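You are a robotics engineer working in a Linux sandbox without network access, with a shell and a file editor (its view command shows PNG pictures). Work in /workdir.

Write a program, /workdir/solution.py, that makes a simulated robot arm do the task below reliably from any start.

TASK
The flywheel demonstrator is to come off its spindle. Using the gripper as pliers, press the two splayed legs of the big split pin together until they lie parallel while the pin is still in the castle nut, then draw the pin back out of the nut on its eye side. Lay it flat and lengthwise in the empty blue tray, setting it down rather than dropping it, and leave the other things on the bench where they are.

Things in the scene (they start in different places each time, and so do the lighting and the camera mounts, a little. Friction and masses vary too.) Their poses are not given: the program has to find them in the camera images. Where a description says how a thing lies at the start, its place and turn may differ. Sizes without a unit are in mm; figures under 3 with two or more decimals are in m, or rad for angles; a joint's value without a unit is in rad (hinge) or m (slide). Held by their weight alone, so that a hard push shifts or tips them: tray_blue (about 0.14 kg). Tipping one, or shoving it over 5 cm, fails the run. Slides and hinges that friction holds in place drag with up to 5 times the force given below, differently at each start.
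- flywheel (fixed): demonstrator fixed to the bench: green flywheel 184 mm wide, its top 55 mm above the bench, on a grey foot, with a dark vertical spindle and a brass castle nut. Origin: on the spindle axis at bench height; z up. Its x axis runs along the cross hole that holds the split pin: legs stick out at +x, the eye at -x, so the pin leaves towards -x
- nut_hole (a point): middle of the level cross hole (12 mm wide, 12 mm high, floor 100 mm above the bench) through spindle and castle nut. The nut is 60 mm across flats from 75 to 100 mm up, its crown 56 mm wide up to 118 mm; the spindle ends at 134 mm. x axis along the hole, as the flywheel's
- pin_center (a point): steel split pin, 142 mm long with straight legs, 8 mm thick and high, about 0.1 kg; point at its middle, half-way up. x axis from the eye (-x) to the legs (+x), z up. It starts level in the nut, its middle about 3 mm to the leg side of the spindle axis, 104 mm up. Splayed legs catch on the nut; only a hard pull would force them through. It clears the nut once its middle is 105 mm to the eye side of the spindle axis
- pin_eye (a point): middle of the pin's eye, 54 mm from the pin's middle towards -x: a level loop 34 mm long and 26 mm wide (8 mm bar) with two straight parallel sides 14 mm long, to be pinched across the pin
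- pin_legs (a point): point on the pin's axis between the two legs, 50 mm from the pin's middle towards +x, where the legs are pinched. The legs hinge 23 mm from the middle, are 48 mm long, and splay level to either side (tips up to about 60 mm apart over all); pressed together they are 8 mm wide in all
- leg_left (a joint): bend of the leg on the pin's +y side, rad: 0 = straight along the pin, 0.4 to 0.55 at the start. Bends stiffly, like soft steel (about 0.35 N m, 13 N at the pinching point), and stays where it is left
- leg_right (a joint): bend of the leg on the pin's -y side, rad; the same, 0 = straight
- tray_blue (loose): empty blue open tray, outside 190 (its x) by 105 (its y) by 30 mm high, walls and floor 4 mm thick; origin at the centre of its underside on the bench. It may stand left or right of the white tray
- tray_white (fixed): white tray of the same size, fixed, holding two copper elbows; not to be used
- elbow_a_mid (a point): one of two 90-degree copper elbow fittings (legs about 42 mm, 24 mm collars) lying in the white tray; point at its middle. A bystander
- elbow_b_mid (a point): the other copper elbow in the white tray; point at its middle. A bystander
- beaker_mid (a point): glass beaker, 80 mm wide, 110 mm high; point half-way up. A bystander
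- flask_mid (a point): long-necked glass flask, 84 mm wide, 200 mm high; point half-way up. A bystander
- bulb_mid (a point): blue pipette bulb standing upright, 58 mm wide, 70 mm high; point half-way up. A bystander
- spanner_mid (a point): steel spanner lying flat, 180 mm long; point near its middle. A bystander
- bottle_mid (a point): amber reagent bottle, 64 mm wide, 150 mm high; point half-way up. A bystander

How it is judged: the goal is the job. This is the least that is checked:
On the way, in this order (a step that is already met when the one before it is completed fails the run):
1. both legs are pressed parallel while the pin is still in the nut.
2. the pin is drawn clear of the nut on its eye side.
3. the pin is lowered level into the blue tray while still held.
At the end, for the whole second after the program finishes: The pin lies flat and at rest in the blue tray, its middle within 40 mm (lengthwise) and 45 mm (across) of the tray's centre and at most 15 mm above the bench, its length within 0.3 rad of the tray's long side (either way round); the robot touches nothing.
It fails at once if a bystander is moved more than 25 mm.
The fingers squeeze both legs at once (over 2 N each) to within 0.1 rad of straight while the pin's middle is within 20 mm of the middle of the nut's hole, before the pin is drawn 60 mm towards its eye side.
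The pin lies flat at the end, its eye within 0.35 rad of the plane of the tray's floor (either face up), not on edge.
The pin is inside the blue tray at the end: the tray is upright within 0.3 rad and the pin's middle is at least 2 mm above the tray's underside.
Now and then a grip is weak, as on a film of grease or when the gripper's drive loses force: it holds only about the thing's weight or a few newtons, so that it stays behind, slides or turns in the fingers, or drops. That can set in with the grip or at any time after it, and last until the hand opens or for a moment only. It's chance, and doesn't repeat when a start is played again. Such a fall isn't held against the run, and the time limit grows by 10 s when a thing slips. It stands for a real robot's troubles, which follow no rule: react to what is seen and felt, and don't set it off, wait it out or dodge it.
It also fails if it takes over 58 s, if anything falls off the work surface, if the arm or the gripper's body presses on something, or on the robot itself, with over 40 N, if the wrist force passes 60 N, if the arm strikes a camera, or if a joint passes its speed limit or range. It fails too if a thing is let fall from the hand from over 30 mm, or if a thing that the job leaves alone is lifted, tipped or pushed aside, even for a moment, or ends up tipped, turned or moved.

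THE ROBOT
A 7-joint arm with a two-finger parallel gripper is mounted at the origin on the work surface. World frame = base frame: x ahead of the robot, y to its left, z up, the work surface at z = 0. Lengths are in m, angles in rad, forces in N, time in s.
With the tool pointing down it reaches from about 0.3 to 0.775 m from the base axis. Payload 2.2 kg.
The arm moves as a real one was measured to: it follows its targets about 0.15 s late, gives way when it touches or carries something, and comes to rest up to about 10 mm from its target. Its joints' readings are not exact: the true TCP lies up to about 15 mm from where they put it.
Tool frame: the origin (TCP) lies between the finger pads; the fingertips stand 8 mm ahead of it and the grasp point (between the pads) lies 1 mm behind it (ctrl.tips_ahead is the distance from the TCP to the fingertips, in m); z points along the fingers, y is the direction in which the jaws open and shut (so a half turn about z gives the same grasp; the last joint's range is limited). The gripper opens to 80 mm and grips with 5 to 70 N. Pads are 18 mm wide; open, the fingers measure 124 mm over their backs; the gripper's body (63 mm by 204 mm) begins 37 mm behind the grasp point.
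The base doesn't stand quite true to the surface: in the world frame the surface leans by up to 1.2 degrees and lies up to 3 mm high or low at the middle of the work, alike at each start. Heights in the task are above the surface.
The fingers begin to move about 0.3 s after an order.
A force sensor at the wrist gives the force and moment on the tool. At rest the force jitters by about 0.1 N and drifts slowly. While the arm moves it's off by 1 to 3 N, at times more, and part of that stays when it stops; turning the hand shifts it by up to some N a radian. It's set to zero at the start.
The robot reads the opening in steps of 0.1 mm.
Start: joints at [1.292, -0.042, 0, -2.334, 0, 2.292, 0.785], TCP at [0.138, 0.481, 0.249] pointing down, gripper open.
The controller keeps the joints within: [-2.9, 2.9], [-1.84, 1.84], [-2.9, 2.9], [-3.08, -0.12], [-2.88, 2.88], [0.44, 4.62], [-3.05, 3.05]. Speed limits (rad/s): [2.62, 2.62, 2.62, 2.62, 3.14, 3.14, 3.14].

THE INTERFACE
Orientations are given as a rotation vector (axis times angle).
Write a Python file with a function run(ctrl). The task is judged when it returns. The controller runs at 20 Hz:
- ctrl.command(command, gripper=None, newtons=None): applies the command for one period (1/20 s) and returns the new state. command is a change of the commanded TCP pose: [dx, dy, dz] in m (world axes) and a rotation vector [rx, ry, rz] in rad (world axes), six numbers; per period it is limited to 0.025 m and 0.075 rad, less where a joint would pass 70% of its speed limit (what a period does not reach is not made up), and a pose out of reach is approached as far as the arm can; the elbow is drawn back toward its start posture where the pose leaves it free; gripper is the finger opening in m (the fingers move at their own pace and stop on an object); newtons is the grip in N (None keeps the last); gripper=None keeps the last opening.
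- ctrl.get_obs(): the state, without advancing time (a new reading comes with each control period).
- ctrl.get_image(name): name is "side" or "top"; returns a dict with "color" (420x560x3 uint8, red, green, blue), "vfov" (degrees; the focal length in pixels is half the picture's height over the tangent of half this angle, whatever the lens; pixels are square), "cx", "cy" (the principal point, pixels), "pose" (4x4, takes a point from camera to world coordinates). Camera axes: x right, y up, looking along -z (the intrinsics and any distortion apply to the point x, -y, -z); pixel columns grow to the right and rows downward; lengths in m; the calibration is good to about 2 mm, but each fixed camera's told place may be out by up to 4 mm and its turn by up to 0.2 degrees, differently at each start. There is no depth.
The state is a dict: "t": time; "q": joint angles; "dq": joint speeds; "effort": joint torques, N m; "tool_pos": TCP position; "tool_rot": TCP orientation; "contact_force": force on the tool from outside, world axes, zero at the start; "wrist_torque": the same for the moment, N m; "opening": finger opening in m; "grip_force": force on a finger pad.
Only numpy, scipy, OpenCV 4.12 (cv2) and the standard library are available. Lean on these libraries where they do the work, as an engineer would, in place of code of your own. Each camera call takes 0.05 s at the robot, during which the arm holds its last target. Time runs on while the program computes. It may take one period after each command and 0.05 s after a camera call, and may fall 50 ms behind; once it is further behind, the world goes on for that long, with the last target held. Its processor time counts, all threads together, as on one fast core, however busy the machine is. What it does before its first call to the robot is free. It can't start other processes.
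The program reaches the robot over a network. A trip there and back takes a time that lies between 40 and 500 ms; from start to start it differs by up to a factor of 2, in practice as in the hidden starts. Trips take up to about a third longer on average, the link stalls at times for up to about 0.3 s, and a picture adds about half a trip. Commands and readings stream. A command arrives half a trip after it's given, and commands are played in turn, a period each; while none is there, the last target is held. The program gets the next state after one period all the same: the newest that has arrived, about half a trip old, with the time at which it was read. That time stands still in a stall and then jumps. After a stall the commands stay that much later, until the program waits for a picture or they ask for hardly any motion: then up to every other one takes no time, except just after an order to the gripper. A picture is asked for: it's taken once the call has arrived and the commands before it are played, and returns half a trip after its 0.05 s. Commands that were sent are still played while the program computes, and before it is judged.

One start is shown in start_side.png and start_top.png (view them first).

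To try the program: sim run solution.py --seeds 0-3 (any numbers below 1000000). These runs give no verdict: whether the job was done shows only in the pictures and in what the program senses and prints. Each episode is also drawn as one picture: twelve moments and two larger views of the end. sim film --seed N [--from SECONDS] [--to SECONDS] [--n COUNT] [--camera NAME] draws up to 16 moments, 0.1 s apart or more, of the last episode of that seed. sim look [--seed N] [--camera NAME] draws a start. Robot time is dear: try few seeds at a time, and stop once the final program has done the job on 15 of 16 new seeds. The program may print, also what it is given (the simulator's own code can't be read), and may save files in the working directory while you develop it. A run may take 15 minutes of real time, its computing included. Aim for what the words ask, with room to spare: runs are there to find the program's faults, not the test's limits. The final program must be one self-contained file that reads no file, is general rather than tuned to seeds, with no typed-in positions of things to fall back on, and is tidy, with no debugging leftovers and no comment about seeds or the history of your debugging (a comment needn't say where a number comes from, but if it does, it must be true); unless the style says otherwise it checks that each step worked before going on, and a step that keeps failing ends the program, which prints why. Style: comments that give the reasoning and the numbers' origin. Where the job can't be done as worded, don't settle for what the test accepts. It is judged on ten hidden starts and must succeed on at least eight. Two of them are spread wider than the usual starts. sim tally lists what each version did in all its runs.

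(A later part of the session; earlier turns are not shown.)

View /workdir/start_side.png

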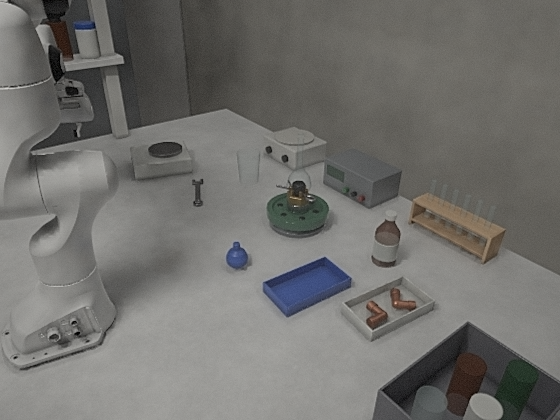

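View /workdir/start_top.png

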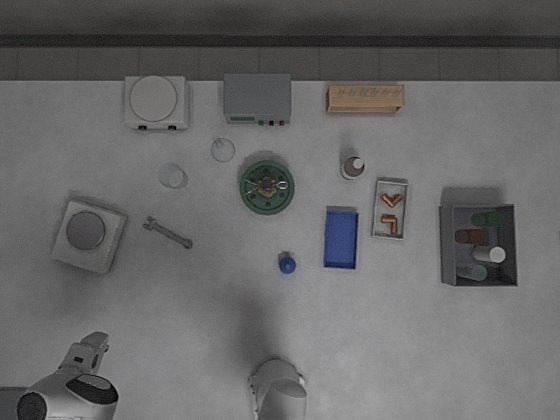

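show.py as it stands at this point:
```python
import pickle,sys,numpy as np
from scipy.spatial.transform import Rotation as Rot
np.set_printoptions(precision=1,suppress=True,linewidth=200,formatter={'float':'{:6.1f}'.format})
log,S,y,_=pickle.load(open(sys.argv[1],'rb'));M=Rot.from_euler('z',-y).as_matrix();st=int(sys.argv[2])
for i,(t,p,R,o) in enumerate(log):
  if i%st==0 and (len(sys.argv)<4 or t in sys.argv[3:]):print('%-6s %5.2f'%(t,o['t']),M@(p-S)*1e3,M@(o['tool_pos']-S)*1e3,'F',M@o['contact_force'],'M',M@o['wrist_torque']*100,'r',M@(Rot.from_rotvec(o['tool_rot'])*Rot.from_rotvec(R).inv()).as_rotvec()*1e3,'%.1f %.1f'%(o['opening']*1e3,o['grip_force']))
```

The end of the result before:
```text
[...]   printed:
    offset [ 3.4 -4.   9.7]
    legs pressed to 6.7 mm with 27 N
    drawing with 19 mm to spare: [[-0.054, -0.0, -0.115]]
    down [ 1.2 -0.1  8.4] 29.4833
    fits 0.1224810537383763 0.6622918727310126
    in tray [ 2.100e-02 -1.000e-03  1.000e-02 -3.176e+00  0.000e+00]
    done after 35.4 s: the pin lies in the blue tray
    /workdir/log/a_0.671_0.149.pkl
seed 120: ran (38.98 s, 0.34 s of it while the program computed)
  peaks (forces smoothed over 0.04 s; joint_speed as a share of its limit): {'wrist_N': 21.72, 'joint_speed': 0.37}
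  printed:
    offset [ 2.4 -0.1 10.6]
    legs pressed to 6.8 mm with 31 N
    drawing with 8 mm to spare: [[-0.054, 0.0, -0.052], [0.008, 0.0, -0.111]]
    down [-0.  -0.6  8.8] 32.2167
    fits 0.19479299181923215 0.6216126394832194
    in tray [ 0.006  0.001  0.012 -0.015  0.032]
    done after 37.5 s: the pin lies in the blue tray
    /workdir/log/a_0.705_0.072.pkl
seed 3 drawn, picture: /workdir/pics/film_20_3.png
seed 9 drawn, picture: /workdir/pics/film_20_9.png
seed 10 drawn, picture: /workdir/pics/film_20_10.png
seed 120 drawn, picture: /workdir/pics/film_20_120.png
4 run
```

```bash
cd /workdir; sim tally; python3 show.py log/a_0.477*.pkl 3 | cut -c1-175 | sed -n '75,260p'; sim film --seed 120 --from 17 --to 28 --n 16 --camera side
```

View /workdir/pics/film_20_120.png

View /workdir/pics/film_20_9.png

```text
version 1, grab.py: 2 runs, on seeds 0-1; peak wrist force 0 N, highest fall 0 mm, largest shift of a thing to be left alone 0 mm
version 2, grab.py: 10 runs, on seeds 2-11; peak wrist force 0 N, highest fall 0 mm, largest shift of a thing to be left alone 0 mm
version 3, exp1.py: 2 runs, on seeds 0-1; peak wrist force 14 N, highest fall 0 mm, largest shift of a thing to be left alone 0 mm
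version 4, exp2.py: 2 runs, on seeds 2-3; peak wrist force 18 N, highest fall 3 mm, largest shift of a thing to be left alone 0 mm
version 5, dev.py: 4 runs, on seeds 3,9-10,120; peak wrist force 22 N, highest fall 0 mm, largest shift of a thing to be left alone 0 mm
The program as it stands hasn't run.
close  11.93 [  23.8   -4.1  139.0] [   3.6   -3.6  139.0] F [  -0.6   -0.3   -0.1] M [  -1.4   12.6   -2.1] r [   0.5   -8.7  -13.1] 78.9 0.0
close  12.07 [  47.7   -4.1  138.9] [  14.0   -1.6  139.5] F [  -1.8    0.1   -1.1] M [   1.5   16.9   -0.5] r [   0.2  -12.6    0.1] 79.9 0.0
close  12.22 [  62.4   -4.1  138.9] [  38.1   -0.1  141.9] F [  -0.1    1.0    1.0] M [   1.8    5.6    0.8] r [  -5.8  -18.7    7.5] 80.0 0.0
close  12.38 [  63.4   -4.1  134.5] [  61.5    0.6  142.0] F [   2.1    0.5   -0.3] M [   4.5   -8.1    1.6] r [ -10.2  -21.1   10.4] 80.0 0.0
close  12.53 [  63.4   -4.1  118.1] [  66.3   -0.1  139.4] F [  -0.3    0.1    0.6] M [  -2.2    4.9   -0.0] r [  -8.0  -19.6    8.1] 80.0 0.0
close  12.68 [  63.4   -4.1  108.8] [  64.2    2.7  129.6] F [   0.7   -0.1    0.4] M [   1.3    7.9    0.4] r [   8.9  -13.5    6.0] 80.0 0.0
close  12.82 [  63.4   -4.1  108.8] [  63.4    4.2  114.3] F [  -0.3    0.6   -1.4] M [  -0.5    5.9   -0.3] r [  18.8  -10.1    5.4] 80.0 0.0
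close  12.97 [  63.4   -4.1  108.8] [  64.1    2.3  107.9] F [   0.3   -0.3   -1.0] M [  -1.5    5.7    0.5] r [  19.7   -9.9    5.3] 80.0 0.0
close  13.13 [  63.2   -5.3  108.9] [  64.9    0.2  109.3] F [  -0.0    0.1    0.2] M [  -3.0    4.8   -0.5] r [  15.7  -11.4    5.2] 80.0 0.0
close  13.28 [  62.7   -6.8  108.7] [  64.7   -0.3  109.6] F [  -0.5    0.6   -0.4] M [  -1.4    6.0    0.9] r [  15.0  -11.5    4.8] 80.0 0.0
close  13.43 [  62.3   -8.0  108.4] [  64.1   -1.4  110.1] F [  -0.1    0.5    0.0] M [  -2.1    5.9   -1.2] r [  13.2  -11.6    3.1] 80.0 0.0
close  13.57 [  62.1   -8.8  107.8] [  63.5   -2.5  110.7] F [   0.1    0.4   -0.7] M [  -2.7    6.1   -0.1] r [  11.5  -11.7    1.6] 80.0 0.0
close  13.72 [  62.1   -9.3  107.1] [  63.2   -3.1  110.9] F [   0.1    0.2   -0.4] M [  -1.5    6.3   -0.3] r [  10.8  -11.7    0.7] 80.0 0.0
close  13.88 [  62.2   -9.5  106.7] [  63.1   -3.5  110.2] F [  -0.3    0.4   -0.4] M [  -1.7    6.2   -0.8] r [  11.4  -11.4    0.3] 80.0 0.0
close  14.03 [  62.2   -9.5  106.7] [  63.1   -3.8  109.4] F [   0.2    0.5   -0.1] M [  -1.0    5.9    0.2] r [  12.3  -11.1    0.1] 80.0 0.0
close  14.18 [  62.2   -9.5  106.7] [  63.2   -4.0  109.1] F [   0.0    0.1   -0.3] M [  -1.5    5.1    0.6] r [  12.6  -11.0    0.0] 80.0 0.0
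close  14.32 [  62.2   -9.5  106.7] [  63.2   -4.1  109.1] F [   0.2    0.2   -0.3] M [  -3.2    5.1   -0.0] r [  12.4  -11.0   -0.0] 70.8 0.0
close  14.47 [  62.2   -9.5  106.7] [  63.1   -4.2  109.1] F [  -0.0    0.1   -0.3] M [  -1.7    4.7   -1.1] r [  12.4  -11.0   -0.1] 56.0 0.0
close  14.62 [  62.2   -9.5  106.7] [  63.1   -4.2  109.1] F [   0.2    0.2   -0.2] M [  -0.2    3.0    0.6] r [  12.3  -11.0   -0.1] 41.5 23.5
close  14.78 [  62.2   -9.5  106.7] [  63.1   -4.3  109.2] F [   0.4    1.4    0.1] M [  25.8   -5.2   -5.7] r [  12.2  -11.1   -0.1] 25.8 22.7
close  14.93 [  62.2   -9.5  106.7] [  63.3   -4.1  109.0] F [   1.0    3.1    1.8] M [  58.4  -14.3  -20.8] r [  12.5  -11.0   -0.7] 11.6 25.9
close  15.07 [  62.2   -9.5  106.7] [  63.4   -4.3  109.2] F [  -0.0    0.9    0.5] M [  11.9    0.8   -3.4] r [  12.1  -11.1   -0.7] 6.9 29.2
close  15.22 [  62.2   -9.5  106.7] [  63.3   -4.3  109.2] F [   0.3    0.9    0.5] M [  11.9    1.1   -3.5] r [  12.1  -11.1   -0.7] 6.7 30.6
draw   15.38 [  62.2   -9.5  106.7] [  63.4   -4.3  109.2] F [   0.3    0.8    0.5] M [  11.9    0.4   -2.9] r [  12.2  -11.1   -0.6] 6.7 30.6
draw   15.53 [  62.2   -9.5  106.7] [  63.3   -4.3  109.2] F [   0.3    0.8    0.5] M [  11.4    0.4   -3.1] r [  12.2  -11.1   -0.7] 6.7 30.6
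draw   15.68 [  62.2   -9.5  106.7] [  63.3   -4.3  109.2] F [   0.3    0.8    0.4] M [  10.8    0.2   -2.7] r [  12.1  -11.1   -0.7] 6.7 30.6
draw   15.82 [  62.2   -9.5  106.7] [  63.1   -4.5  109.2] F [  -0.2    0.2   -0.4] M [  -1.3    6.2   -0.4] r [  12.0  -11.0   -1.2] 16.0 0.0
draw   15.97 [  63.4   -4.1  113.4] [  62.9   -4.6  109.2] F [  -0.0    0.1   -0.3] M [  -2.0    6.2   -0.6] r [  11.9  -10.9   -1.6] 30.7 0.0
draw   16.12 [  63.4   -4.1  132.8] [  63.2   -4.4  109.2] F [  -0.2    0.2   -0.6] M [  -2.3    7.3   -0.2] r [  11.9  -10.9   -0.8] 45.7 0.0
draw   16.27 [  63.4   -4.1  152.3] [  65.3   -7.1  115.6] F [  -0.3   -0.5   -1.2] M [  -1.2    6.5   -0.3] r [   0.1  -15.0    1.2] 49.9 0.0
draw   16.43 [  62.2   -4.1  156.8] [  66.8  -10.8  136.7] F [  -0.2    1.7   -0.2] M [  -0.3    5.8    0.3] r [ -13.3  -19.6    2.1] 50.0 0.0
draw   16.57 [  44.6   -4.1  156.8] [  66.6  -10.2  155.4] F [   0.1   -0.2    1.7] M [  -0.4    4.5   -0.2] r [ -14.7  -20.0    2.7] 50.0 0.0
draw   16.73 [  12.4   -4.1  156.8] [  59.6   -8.2  155.7] F [   0.9    0.2    0.4] M [   2.2  -10.3   -0.4] r [  -8.3  -15.5   -6.9] 50.0 0.0
draw   16.88 [ -22.1   -4.1  156.8] [  29.7   -9.0  150.1] F [   2.3    0.0   -2.1] M [   0.5   -3.1   -0.9] r [   4.4   -5.0  -19.9] 50.0 0.0
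draw   17.02 [ -45.6   -4.1  156.8] [  -8.4  -11.0  149.8] F [  -0.8   -0.2    0.3] M [  -2.9   10.0    0.5] r [   9.1    0.6  -25.5] 50.0 0.0
draw   17.18 [ -50.6   -4.1  155.7] [ -40.1  -10.0  151.7] F [  -0.6   -0.7   -1.4] M [  -1.5   17.8   -0.5] r [  10.8    2.4  -25.4] 50.0 0.0
draw   17.32 [ -50.6   -4.1  141.0] [ -51.4   -7.8  152.8] F [  -1.4   -0.2   -0.1] M [  -2.6   14.6   -0.2] r [  11.8    2.0  -20.8] 50.0 0.0
draw   17.48 [ -50.6   -4.1  120.3] [ -50.7   -3.7  149.2] F [  -0.1   -0.1    0.2] M [  -1.7    3.2    0.7] r [  17.9    2.6  -17.0] 50.0 0.0
draw   17.62 [ -50.6   -4.1  110.8] [ -50.7    0.9  134.7] F [   0.0    1.2   -0.0] M [   0.3    2.9    0.6] r [  18.6    4.7  -14.4] 50.0 0.0
draw   17.77 [ -50.6   -4.1  110.8] [ -50.9    1.9  115.2] F [   0.8   -1.0   -1.1] M [  -2.2    2.0    0.1] r [  19.3    8.3  -12.4] 50.0 0.0
draw   17.93 [ -50.6   -4.1  110.8] [ -50.6    1.2  108.4] F [   0.3   -0.1   -1.1] M [  -2.3    2.8    0.6] r [  16.8    9.3  -11.4] 50.0 0.0
draw   18.07 [ -50.6   -5.7  111.5] [ -50.1   -1.1  109.9] F [   0.2    0.1   -0.3] M [  -3.5    1.7    1.0] r [  12.3    8.5  -11.0] 50.0 0.0
draw   18.23 [ -50.8   -6.6  111.8] [ -50.0   -2.2  110.7] F [  -0.2   -0.2   -0.2] M [  -1.6    3.1    1.3] r [  10.3    7.7  -11.3] 50.0 0.0
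draw.take 18.38 [ -50.9   -7.0  111.8] [ -50.1   -3.2  111.3] F [   0.1    0.0   -0.1] M [  -1.3    2.5    0.3] r [   8.3    6.9  -12.1] 50.0 0.0
draw.take 18.52 [ -50.9   -7.0  111.8] [ -50.3   -3.9  111.7] F [   0.0   -0.3   -0.1] M [  -1.3    3.2   -1.3] r [   7.3    6.2  -12.9] 50.0 0.0
draw.take 18.68 [ -50.9   -7.0  111.8] [ -50.3   -3.9  111.8] F [  -0.1   -0.0   -0.3] M [  -1.3    4.4    0.3] r [   7.3    5.6  -13.1] 50.0 0.0
draw.take 18.83 [ -50.9   -7.0  111.8] [ -50.1   -3.9  111.7] F [  -0.2   -0.2   -0.4] M [  -1.1    3.8    1.0] r [   7.4    5.1  -13.0] 40.0 0.0
draw.take 18.98 [ -50.9   -7.0  111.8] [ -50.1   -3.9  111.7] F [   0.1    0.2    0.0] M [   1.6    1.1   -0.5] r [   7.4    4.7  -13.2] 26.1 1.6
draw.take 19.12 [ -50.9   -7.0  111.8] [ -50.1   -3.9  111.7] F [  -0.1    0.2   -0.1] M [   2.5    6.9    0.7] r [   7.5    4.2  -13.4] 24.9 70.0
draw.pull 19.27 [ -51.7   -4.1  110.9] [ -50.1   -3.9  111.7] F [  -0.1    0.1   -0.0] M [   1.3    6.7    1.5] r [   7.6    3.8  -13.6] 24.9 70.0
draw.pull 19.43 [ -66.1   -4.1  111.3] [ -50.2   -3.9  111.7] F [   0.3    0.3    0.2] M [   0.3   -2.2    0.2] r [   7.7    3.4  -13.9] 24.9 70.0
draw.pull 19.57 [ -83.7   -4.1  111.7] [ -55.3   -4.2  111.5] F [   2.0   -0.3    1.5] M [   0.2  -20.7    1.1] r [   8.3    3.4  -14.4] 24.9 70.0
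draw.pull 19.73 [ -88.1   -4.1  111.8] [ -73.5   -4.7  110.6] F [   0.6    1.4    2.3] M [  33.2  -22.5   13.9] r [  11.2    3.5  -13.4] 24.9 70.0
draw.pull 19.88 [ -88.1   -4.1  111.8] [ -87.7   -4.6  109.8] F [  -0.1    1.4    1.6] M [  33.4  -12.6   16.4] r [  13.4    3.5  -10.9] 24.9 70.0
draw   20.03 [ -88.1   -4.1  111.8] [ -88.6   -4.6  109.8] F [  -0.4    1.2    1.6] M [  25.0    6.9   12.4] r [  13.5    3.4   -9.6] 24.9 70.0
draw   20.18 [ -88.1   -4.1  111.8] [ -88.6   -4.6  109.8] F [  -0.6    1.2    1.5] M [  23.9    9.5   12.7] r [  13.5    3.4   -9.6] 24.9 70.0
draw   20.32 [ -88.1   -4.1  111.8] [ -88.5   -4.6  109.8] F [  -0.6    1.1    1.6] M [  23.3   10.8   12.6] r [  13.5    3.4   -9.6] 24.9 70.0
draw   20.48 [ -88.1   -4.1  111.8] [ -87.9   -4.6  109.8] F [   0.1   -0.0   -0.1] M [  -1.7    3.3   -0.3] r [  13.5    3.1   -8.3] 34.2 0.0
draw   20.62 [ -87.1   -4.1  111.8] [ -87.3   -4.5  109.8] F [   0.2   -0.1   -0.5] M [  -1.6    3.1   -1.2] r [  13.5    2.9   -7.3] 43.4 0.0
draw   20.77 [ -73.4   -4.1  111.5] [ -87.1   -4.5  109.8] F [  -0.4    0.2   -0.3] M [  -1.5    7.8   -0.9] r [  13.6    2.8   -6.9] 44.0 0.0
draw   20.93 [ -54.3   -4.1  111.1] [ -81.2   -4.1  109.7] F [  -1.0   -1.4    0.6] M [  -3.5   14.5    0.2] r [  13.8    0.3    2.7] 44.0 0.0
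draw   21.07 [ -45.6   -4.1  110.8] [ -62.9   -2.5  109.7] F [   0.3    0.4   -0.5] M [  -1.1    5.1    1.0] r [  14.5   -4.9   10.6] 44.0 0.0
draw   21.23 [ -45.6   -4.1  110.8] [ -45.2   -0.7  110.0] F [   1.9    0.1   -0.3] M [  -0.4   -8.4    0.9] r [  14.1   -7.4   12.8] 44.0 0.0
draw   21.38 [ -45.6   -4.1  110.8] [ -42.9   -0.7  110.1] F [  -0.2    0.2   -0.1] M [  -3.6    6.7   -0.0] r [  13.7   -7.3   10.6] 44.0 0.0
draw   21.52 [ -46.4   -5.3  111.1] [ -43.3   -0.7  110.1] F [  -0.2   -0.1   -0.3] M [  -1.6    5.7    0.6] r [  13.6   -7.1   10.0] 44.0 0.0
draw   21.68 [ -47.2   -6.4  111.3] [ -43.5   -1.2  110.5] F [  -0.0    0.3    0.1] M [  -1.0    6.2   -0.3] r [  12.7   -7.1    9.4] 44.0 0.0
draw   21.82 [ -47.9   -7.3  111.4] [ -44.2   -2.4  111.2] F [  -0.4    0.1    0.1] M [  -1.6    4.5   -1.3] r [  10.6   -7.1    7.9] 44.0 0.0
draw   21.98 [ -48.3   -7.8  111.2] [ -44.9   -3.4  111.8] F [   0.1    0.1   -0.2] M [  -2.0    5.0   -0.5] r [   8.9   -7.1    6.4] 44.0 0.0
draw.take 22.13 [ -48.3   -7.8  111.2] [ -45.4   -3.8  112.0] F [  -0.0   -0.1   -0.4] M [  -1.2    5.6    0.0] r [   8.2   -7.1    5.3] 44.0 0.0
draw.take 22.27 [ -48.3   -7.8  111.2] [ -45.5   -3.9  112.0] F [  -0.0    0.1   -0.3] M [  -0.7    5.9    0.2] r [   8.1   -7.1    5.0] 44.0 0.0
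draw.take 22.43 [ -48.3   -7.8  111.2] [ -45.5   -3.9  112.0] F [   0.1    0.1   -0.3] M [  -1.1    5.0   -0.4] r [   8.1   -7.1    5.0] 39.2 0.0
draw.take 22.57 [ -48.3   -7.8  111.2] [ -45.5   -3.9  112.0] F [   0.0   -0.1   -0.3] M [   0.9    6.5    0.1] r [   8.1   -7.1    4.9] 25.0 0.0
draw.take 22.73 [ -48.3   -7.8  111.2] [ -45.5   -3.9  112.0] F [   0.1   -0.4   -0.3] M [ -10.6    6.7   -2.1] r [   8.0   -7.1    4.9] 9.2 0.2
draw.take 22.88 [ -48.3   -7.8  111.2] [ -45.5   -3.9  112.1] F [   0.2    0.0   -0.9] M [   2.3    6.6    0.5] r [   8.0   -7.1    4.9] 7.2 70.0
draw.take 23.02 [ -48.3   -7.8  111.2] [ -45.6   -4.0  112.1] F [   0.1   -0.1   -0.3] M [  -3.4    5.8    0.7] r [   7.8   -7.2    4.8] 7.9 4.2
draw.take 23.18 [ -48.3   -7.8  111.2] [ -45.6   -4.0  112.1] F [   0.0    0.1   -0.3] M [  -3.3    5.4   -0.5] r [   7.8   -7.2    4.8] 7.9 3.2
draw.take 23.32 [ -48.3   -7.8  111.2] [ -45.6   -4.0  112.1] F [   0.1   -0.2   -0.2] M [  -3.0    5.1   -0.1] r [   7.8   -7.2    4.8] 7.9 3.2
draw.take 23.48 [ -48.3   -7.8  111.2] [ -45.6   -4.0  112.1] F [   0.2   -0.1   -0.3] M [  -2.9    6.2    0.9] r [   7.8   -7.2    4.8] 7.9 3.2
draw.take 23.62 [ -48.3   -7.8  111.2] [ -45.6   -4.0  112.1] F [   0.2   -0.2   -0.2] M [  -0.5    4.4   -0.5] r [   7.8   -7.2    4.8] 12.7 0.0
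draw.take 23.77 [ -48.3   -7.8  111.2] [ -45.6   -4.0  112.1] F [   0.1   -0.1   -0.2] M [  -1.3    4.7   -0.5] r [   7.8   -7.2    4.8] 22.2 0.0
draw.take 23.93 [ -48.3   -7.8  111.2] [ -45.6   -4.0  112.1] F [   0.4    0.0   -0.2] M [  -0.0    5.1   -0.7] r [   7.8   -7.2    4.8] 22.9 0.0
draw.take 24.07 [ -48.3   -7.8  111.2] [ -45.6   -4.0  112.1] F [   0.2   -0.1   -0.3] M [  -2.0    4.6   -0.4] r [   7.8   -7.2    4.8] 23.0 0.0
draw.take 24.23 [ -48.3   -7.8  111.2] [ -45.6   -4.0  112.1] F [   0.1    0.2   -0.3] M [   0.4    4.9    0.6] r [   7.8   -7.2    4.8] 13.7 0.0
draw.take 24.38 [ -48.3   -7.8  111.2] [ -45.6   -4.0  112.1] F [   0.3    0.2    0.1] M [   4.4    4.4    0.1] r [   7.8   -7.2    4.7] 7.2 69.9
draw.take 24.52 [ -48.3   -7.8  111.2] [ -45.6   -4.0  112.1] F [   0.1    0.2    0.1] M [   5.2    4.8   -0.7] r [   7.8   -7.2    4.7] 7.2 69.9
draw.pull 24.68 [ -50.9   -4.1  110.9] [ -45.6   -4.0  112.1] F [   0.1    0.1   -0.1] M [   5.8    5.2   -0.7] r [   7.8   -7.2    4.7] 7.2 69.9
draw.pull 24.82 [ -65.6   -4.1  111.1] [ -45.8   -4.0  112.1] F [   1.3   -0.1    0.3] M [  -0.9  -10.4    0.7] r [   8.0   -7.1    4.4] 7.2 69.9
draw.pull 24.98 [ -85.6   -4.1  111.3] [ -53.2   -4.1  111.5] F [   2.7    0.1    0.0] M [  -0.0  -15.2    0.2] r [   9.4   -6.0   -8.0] 7.2 69.9
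draw.pull 25.13 [-105.6   -4.1  111.6] [ -75.4   -4.3  110.1] F [   0.8   -0.6   -1.7] M [  -1.9    3.7   -0.4] r [  13.0   -2.6  -18.6] 7.2 69.9
draw.pull 25.28 [-120.3   -4.1  111.8] [ -98.7   -4.3  109.2] F [  -0.2   -1.5   -1.2] M [  -2.6   10.2   -1.3] r [  15.3   -0.3  -20.8] 7.2 69.9
draw.pull 25.43 [-125.6   -4.1  111.8] [-115.0   -4.6  109.2] F [   0.2    0.5   -0.5] M [  -2.6   11.3    0.3] r [  15.3    0.8  -19.7] 7.2 69.9
draw.pull 25.57 [-125.6   -4.1  111.8] [-123.8   -4.5  109.2] F [  -0.4    0.1   -0.7] M [  -2.8   10.5    0.3] r [  15.3    0.9  -17.2] 7.2 69.9
draw.pull 25.73 [-125.6   -4.1  111.8] [-124.7   -4.5  109.2] F [  -0.1    0.1   -1.2] M [  -2.0    5.5   -0.4] r [  15.3    0.8  -15.4] 7.2 69.9
draw   25.88 [-126.0   -3.9  119.3] [-124.7   -4.5  109.3] F [   0.0    0.1   -1.1] M [  -3.3    5.5   -0.8] r [  15.2    0.8  -15.2] 7.2 69.9
draw   26.02 [-126.3   -3.8  126.8] [-124.7   -4.9  110.1] F [   0.3   -0.0   -2.2] M [   0.6    5.9   -0.8] r [  13.4    0.7  -15.2] 7.2 69.9
draw   26.18 [-126.6   -3.2  134.3] [-124.6   -7.6  116.4] F [   0.4   -1.0   -1.1] M [   0.1    5.1   -1.1] r [   0.9    0.3  -15.2] 7.2 69.9
draw   26.32 [-127.0   -1.5  141.8] [-124.5  -10.3  124.8] F [  -0.2   -1.0   -1.5] M [   0.3    4.9   -0.1] r [ -11.4   -0.4  -15.2] 7.2 69.9
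draw   26.48 [-127.2   -0.7  148.8] [-124.3   -9.8  132.3] F [   0.2   -0.2   -1.0] M [   1.1    3.9    0.8] r [ -12.4   -1.5  -15.4] 7.2 69.9
draw   26.62 [-127.2   -0.7  170.0] [-124.5   -8.1  139.3] F [  -0.0    0.2   -1.7] M [   3.7    4.6   -0.2] r [ -12.1   -2.5  -16.2] 7.2 69.9
draw   26.77 [-127.2   -0.7  199.7] [-124.5   -7.8  150.7] F [   0.1   -1.0   -3.0] M [   4.3    6.6   -0.3] r [ -13.4   -4.1  -16.6] 7.2 69.9
draw   26.93 [-127.2   -0.7  225.0] [-124.0   -9.0  177.2] F [   0.7   -0.1   -2.7] M [   1.6    5.2    0.5] r [ -17.6   -7.4  -16.5] 7.2 69.9
draw   27.07 [-127.2   -0.7  234.8] [-123.6   -8.8  210.8] F [  -0.6    0.2   -0.8] M [   0.2    7.2   -0.1] r [ -21.6  -11.4  -16.4] 7.2 69.9
lay_d  27.23 [-128.8   -4.3  234.8] [-123.5   -5.5  231.9] F [   0.4    0.4   -0.4] M [   9.3    7.2    0.2] r [ -22.1  -13.8    7.1] 7.2 69.9
lay_d  27.38 [-138.2   -5.2  234.8] [-123.6   -4.6  234.5] F [   0.6    0.2   -1.0] M [   5.6    1.4    1.3] r [ -21.0  -13.5   76.9] 7.2 69.9
lay_d  27.52 [-153.2   -6.5  234.8] [-129.8   -4.3  233.8] F [   0.5   -0.0   -2.8] M [   2.2    1.4    2.2] r [ -20.3  -12.4  159.9] 7.2 69.9
lay_d  27.68 [-173.0   -8.3  234.8] [-142.8   -4.2  233.8] F [  -0.7    0.4   -0.4] M [   4.3    2.9    0.6] r [ -21.2  -11.2  227.5] 7.2 69.9
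lay_d  27.82 [-196.3  -10.3  234.8] [-161.2   -5.4  234.4] F [   0.2   -0.9   -0.9] M [   5.4    3.3    0.5] r [ -24.0   -9.6  280.5] 7.2 69.9
lay_d  27.98 [-222.0  -12.6  234.8] [-183.8   -7.3  234.6] F [  -1.1   -1.3   -2.1] M [   5.1    4.1   -0.6] r [ -26.7   -7.3  317.3] 7.2 69.9
lay_d  28.12 [-248.4  -15.0  234.8] [-209.1   -9.4  234.6] F [  -0.9   -1.2   -2.0] M [   5.3    4.7    0.4] r [ -29.0   -4.0  336.7] 7.2 69.9
lay_d  28.27 [-274.1  -17.2  234.8] [-235.7  -11.4  234.6] F [  -0.5    0.1   -1.8] M [   5.1    4.4   -0.3] r [ -29.5   -0.2  337.4] 7.2 69.9
lay_d  28.43 [-297.4  -19.3  234.8] [-263.6  -13.5  234.8] F [  -0.2   -1.2   -0.4] M [   5.6    4.3    0.2] r [ -28.7    4.3  309.1] 7.2 69.9
lay_d  28.57 [-317.2  -21.1  234.8] [-286.8  -15.3  234.7] F [   0.4   -1.0   -2.1] M [   3.8    4.6   -0.4] r [ -26.7    8.7  284.4] 7.2 69.9
lay_d  28.73 [-332.2  -22.4  234.8] [-308.4  -17.2  234.6] F [   0.4   -0.4   -1.3] M [   4.2    3.9   -0.9] r [ -23.8   13.0  233.6] 7.2 69.9
lay_d  28.88 [-341.6  -23.2  234.8] [-325.5  -18.8  234.3] F [   0.7   -0.6   -1.3] M [   2.7    3.7   -0.6] r [ -20.7   16.3  169.9] 7.2 69.9
lay_d  29.02 [-344.8  -23.5  234.8] [-337.2  -20.3  233.9] F [  -0.3   -0.5   -1.2] M [   2.5    3.7   -2.3] r [ -18.1   18.1   96.9] 7.2 69.9
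lay_d  29.18 [-344.8  -23.5  234.8] [-343.1  -21.3  233.6] F [  -0.6    0.1   -1.5] M [   1.8    2.2   -2.0] r [ -15.9   18.5   42.1] 7.2 69.9
lay_d  29.33 [-344.8  -23.5  234.8] [-344.1  -21.7  233.4] F [  -0.5   -0.0   -0.7] M [   0.5   -0.7   -0.4] r [ -14.3   18.1   23.3] 7.2 69.9
lay_d  29.48 [-344.8  -23.5  230.0] [-343.7  -21.9  233.5] F [   0.0    0.0   -1.0] M [   0.6   -2.0    0.4] r [ -14.1   17.5   19.0] 7.2 69.9
lay_d  29.62 [-344.8  -23.5  206.4] [-343.5  -21.8  232.8] F [  -0.1   -0.1   -0.9] M [  -0.1   -1.2    0.2] r [ -13.3   16.3   17.5] 7.2 69.9
lay_d  29.77 [-344.8  -23.5  170.8] [-342.8  -19.3  221.5] F [   0.6   -0.4   -0.7] M [   0.6   -0.2   -0.7] r [   5.6    9.5   17.2] 7.2 69.9
lay_d  29.93 [-344.8  -23.5  135.3] [-341.7  -16.8  188.0] F [  -1.3   -1.5    0.9] M [  -5.6   -0.5   -0.9] r [  24.1    4.6   14.7] 7.2 69.9
lay_d  30.07 [-344.8  -23.5  111.7] [-341.3  -16.2  149.3] F [   0.7    0.5   -2.6] M [  -6.0    0.6   -1.0] r [  30.5    4.8   10.8] 7.2 69.9
lay_d  30.23 [-344.8  -23.5  106.8] [-341.6  -16.7  116.3] F [  -0.9    0.2   -1.2] M [  -8.1    0.6   -0.0] r [  31.4    6.6    7.1] 7.2 69.9
lay_d  30.38 [-344.8  -23.5  106.8] [-342.1  -17.2  102.1] F [  -0.4    0.0   -2.2] M [  -5.0   -0.2    0.0] r [  27.7    8.5    6.0] 7.2 69.9
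lay_d.desce 30.52 [-345.3  -24.8  102.3] [-343.2  -19.8  103.6] F [  -0.4   -0.1   -1.4] M [  -6.4    0.4   -0.1] r [  21.1    9.2    5.2] 7.2 69.9
lay_d.desce 30.68 [-345.8  -25.9   95.6] [-343.4  -20.7  104.1] F [  -0.2   -0.2   -0.9] M [  -6.1    1.0    0.8] r [  18.8    8.0    4.8] 7.2 69.9
lay_d.desce 30.82 [-346.4  -27.0   88.8] [-342.8  -20.3  101.4] F [   0.1   -0.1    0.2] M [  -5.0    0.5    0.4] r [  20.3    5.3    4.7] 7.2 69.9
lay_d.desce 30.98 [-347.2  -28.2   82.1] [-342.6  -19.8   94.2] F [  -0.0    0.1   -0.2] M [  -3.6   -0.3    0.0] r [  20.9    4.4    4.6] 7.2 69.9
lay_d.desce 31.13 [-347.9  -29.5   75.3] [-343.1  -20.5   86.2] F [  -0.1   -0.1   -0.4] M [  -4.9    0.2   -0.1] r [  20.6    4.3    4.5] 7.2 69.9
lay_d.desce 31.28 [-348.4  -30.5   68.6] [-343.9  -22.1   79.7] F [   0.4   -0.1   -0.9] M [  -4.8    1.7   -0.5] r [  20.0    4.1    4.2] 7.2 69.9
lay_d.desce 31.43 [-348.6  -30.8   61.8] [-344.5  -23.2   73.6] F [  -0.3   -0.4   -0.8] M [  -4.9    1.6    0.7] r [  20.0    3.6    3.9] 7.2 69.9
lay_d.desce 31.57 [-348.7  -30.9   55.1] [-344.8  -23.9   66.7] F [  -0.5   -0.3   -0.5] M [  -6.1    0.9   -0.9] r [  20.2    2.9    3.8] 7.2 69.9
lay_d.desce 31.73 [-348.7  -30.7   48.3] [-344.9  -24.1   59.9] F [  -0.3   -0.6   -0.8] M [  -6.2    1.2    0.3] r [  20.3    2.3    3.7] 7.2 69.9
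lay_d.desce 31.88 [-348.6  -30.5   41.6] [-344.9  -24.1   53.2] F [   0.2   -0.2   -1.8] M [  -4.9    1.2   -0.6] r [  20.3    1.7    3.6] 7.2 69.9
lay_d.desce 32.02 [-348.6  -30.3   34.8] [-344.8  -23.9   46.6] F [  -0.1    0.1   -1.0] M [  -4.4    0.8    0.0] r [  20.2    1.2    3.4] 7.2 69.9
lay_d.desce 32.17 [-348.6  -30.2   28.1] [-344.7  -23.7   39.9] F [  -0.1    0.4   -0.8] M [  -5.3    0.5   -0.5] r [  20.2    0.7    3.3] 7.2 69.9
lay_d.desce 32.33 [-348.6  -30.2   21.3] [-344.7  -23.5   33.3] F [  -0.5   -0.4   -1.4] M [  -4.3    1.8   -0.1] r [  20.1    0.3    3.1] 7.2 69.9
lay_d.desce 32.48 [-348.7  -30.2   14.6] [-344.6  -23.5   26.3] F [  -0.8    0.1   -1.2] M [  -4.3    0.9    0.9] r [  20.0   -0.1    2.9] 7.2 69.9
lay_d.desce 32.62 [-348.7  -30.2    7.8] [-344.7  -23.5   20.0] F [  -0.8   -0.2    1.0] M [   4.7   -3.9   -0.9] r [  19.9   -0.4    2.8] 7.2 69.9
lay_d.desce 32.77 [-348.7  -30.2    5.6] [-345.1  -24.2   19.1] F [   1.1    2.4    9.4] M [  75.6  -32.5   -0.7] r [  18.5   -0.6    2.3] 7.2 70.0
lay_d  32.92 [-348.7  -30.2    5.6] [-345.1  -24.4   18.7] F [   1.2    3.4   12.4] M [  83.3  -32.6    0.7] r [  17.4   -1.2    1.8] 7.9 8.7
lay_d  33.08 [-348.7  -30.2    5.6] [-345.1  -24.3   18.7] F [   1.3    3.5   12.5] M [  83.8  -32.7    3.0] r [  17.1   -1.8    1.3] 7.9 8.8
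lay_d.desce 33.23 [-348.7  -30.2    5.6] [-345.1  -24.3   18.7] F [   1.5    3.6   12.8] M [  87.8  -32.6    2.2] r [  16.9   -2.3    1.1] 7.9 8.9
lay_d  33.38 [-348.7  -30.2   12.7] [-345.1  -24.3   18.7] F [   1.4    3.9   13.2] M [  90.1  -30.6    2.2] r [  16.7   -2.9    0.7] 7.9 9.1
lay_d  33.52 [-348.7  -30.2   19.7] [-345.3  -24.7   18.9] F [   0.1    1.3    4.3] M [  35.0   -5.7    2.3] r [  15.9   -3.0    0.5] 7.9 8.4
lay_d  33.67 [-348.7  -30.2   19.7] [-345.4  -25.6   19.4] F [   0.2   -0.4   -1.3] M [  -4.7    1.8   -0.4] r [  14.0   -3.0    0.6] 7.9 8.0
lay_d  33.83 [-348.7  -30.2   19.7] [-345.4  -26.5   19.9] F [   0.1   -0.2   -0.9] M [  -4.0    1.2    0.3] r [  12.3   -3.0    0.9] 7.9 8.0
lay_d  33.98 [-348.7  -30.2   19.7] [-345.5  -26.7   20.0] F [   0.0   -0.1   -0.0] M [  -0.8    0.9    0.1] r [  11.9   -3.3    0.6] 12.7 0.0
look   34.12 [-348.7  -30.2   24.5] [-345.6  -26.9   20.2] F [  -0.4    0.0   -0.1] M [  -2.9    1.7   -0.2] r [  11.2   -3.5    0.3] 19.6 0.0
look   34.27 [-348.7  -30.2   48.4] [-345.8  -27.4   20.5] F [   0.1    0.1   -0.8] M [   1.8   -0.2    1.6] r [  10.1   -3.5    0.2] 19.9 0.0
look   34.42 [-348.7  -30.2   88.0] [-348.0  -32.8   28.5] F [  -0.2    1.5   -2.2] M [   5.6   -1.4   -0.9] r [  -4.6    2.4    0.1] 19.9 0.0
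look   34.58 [-348.7  -30.2  135.3] [-351.0  -41.4   61.2] F [  -0.9   -0.4   -1.7] M [   1.5   -0.0    0.8] r [ -23.8    7.9    1.4] 20.0 0.0
look   34.73 [-348.7  -30.2  181.1] [-352.2  -45.7  108.9] F [  -1.6   -1.5   -1.5] M [  -0.4    2.1   -0.3] r [ -29.1    5.5    3.2] 20.0 0.0
look   34.88 [-348.7  -30.2  216.2] [-351.3  -44.2  162.3] F [   0.2   -0.9    1.2] M [   2.3    1.9   -0.3] r [ -29.8    1.2    5.6] 20.0 0.0
look   35.02 [-348.7  -30.2  233.6] [-349.0  -39.3  204.9] F [   1.2   -1.2    0.3] M [   4.4    1.4   -0.2] r [ -29.7   -1.6    7.2] 20.0 0.0
look   35.17 [-345.7  -28.4  235.1] [-347.0  -35.0  229.9] F [  -0.4    0.5    1.2] M [   5.0    1.1   -0.6] r [ -28.6   -3.0    6.2] 20.0 0.0
look   35.33 [-329.9  -19.4  236.7] [-345.9  -33.1  235.1] F [  -0.6   -0.5    0.1] M [  -1.8    8.4    0.0] r [ -24.1   -5.1   -2.5] 20.0 0.0
look   35.48 [-301.7   -3.1  239.4] [-338.6  -31.0  231.2] F [  -1.6   -0.9    0.3] M [  -4.9   13.8   -1.1] r [ -14.3  -11.0  -14.4] 20.0 0.0
look   35.62 [-262.5   19.5  243.1] [-317.1  -22.8  229.1] F [  -2.1    0.3   -0.2] M [  -6.3   15.2   -0.9] r [  -1.5  -19.7  -24.8] 20.0 0.0
look   35.77 [-214.7   47.0  247.7] [-280.8   -5.9  233.4] F [  -1.8   -1.0    0.1] M [  -8.1   12.4   -0.6] r [   9.0  -24.1  -31.3] 20.0 0.0
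look   35.93 [-161.1   77.9  252.9] [-231.1   20.6  239.8] F [   2.2    0.0    1.8] M [  -6.7    6.9   -1.9] r [  18.8  -18.5  -30.3] 20.0 0.0
look   36.08 [-104.8  110.4  258.3] [-181.2   49.0  244.9] F [   1.3   -0.2    0.5] M [  -7.5    4.0    0.7] r [  22.9   -3.6  -27.9] 20.0 0.0
look   36.23 [ -49.0  142.5  263.7] [-123.4   82.3  250.3] F [   0.2   -1.3   -0.1] M [  -5.6   -0.2    0.5] r [  24.4    3.7  -24.4] 20.0 0.0
look   36.38 [   3.0  172.5  268.7] [ -65.7  117.1  256.6] F [   0.6   -0.7   -1.0] M [  -2.6   -3.8   -0.7] r [  22.5    8.8  -20.1] 20.0 0.0
look   36.52 [  48.2  198.5  273.1] [ -11.8  151.1  263.1] F [  -0.8   -0.6    0.7] M [  -0.9   -6.9   -0.9] r [  15.4   13.2  -14.6] 20.0 0.0
look   36.68 [  84.0  219.2  276.5] [  37.9  183.3  269.2] F [   2.7    2.0    0.9] M [   2.8   -8.4    0.3] r [   3.8   14.6   -6.3] 20.0 0.0
look   36.83 [ 108.2  233.1  278.8] [  75.6  207.8  273.4] F [   1.3    2.2    0.6] M [   2.9  -11.8   -0.5] r [  -6.8   12.9    1.4] 20.0 0.0
look   36.98 [ 119.5  239.6  279.9] [ 101.3  225.7  274.5] F [   0.5    0.7   -0.5] M [   7.8  -10.1    1.7] r [ -13.4   11.6    9.6] 20.0 0.0
look   37.12 [ 120.3  240.1  280.0] [ 115.3  235.2  276.6] F [   0.3   -0.2    0.1] M [   5.6   -7.6   -0.2] r [ -18.4    9.0   15.5] 20.0 0.0
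look   37.71 [ 120.3  240.1  280.0] [ 120.5  238.9  279.1] F [  -0.2   -0.0   -0.1] M [   2.2    1.4    1.2] r [ -12.1   -8.2    6.7] 20.0 0.0
picture: /workdir/pics/part_0_120.png
```

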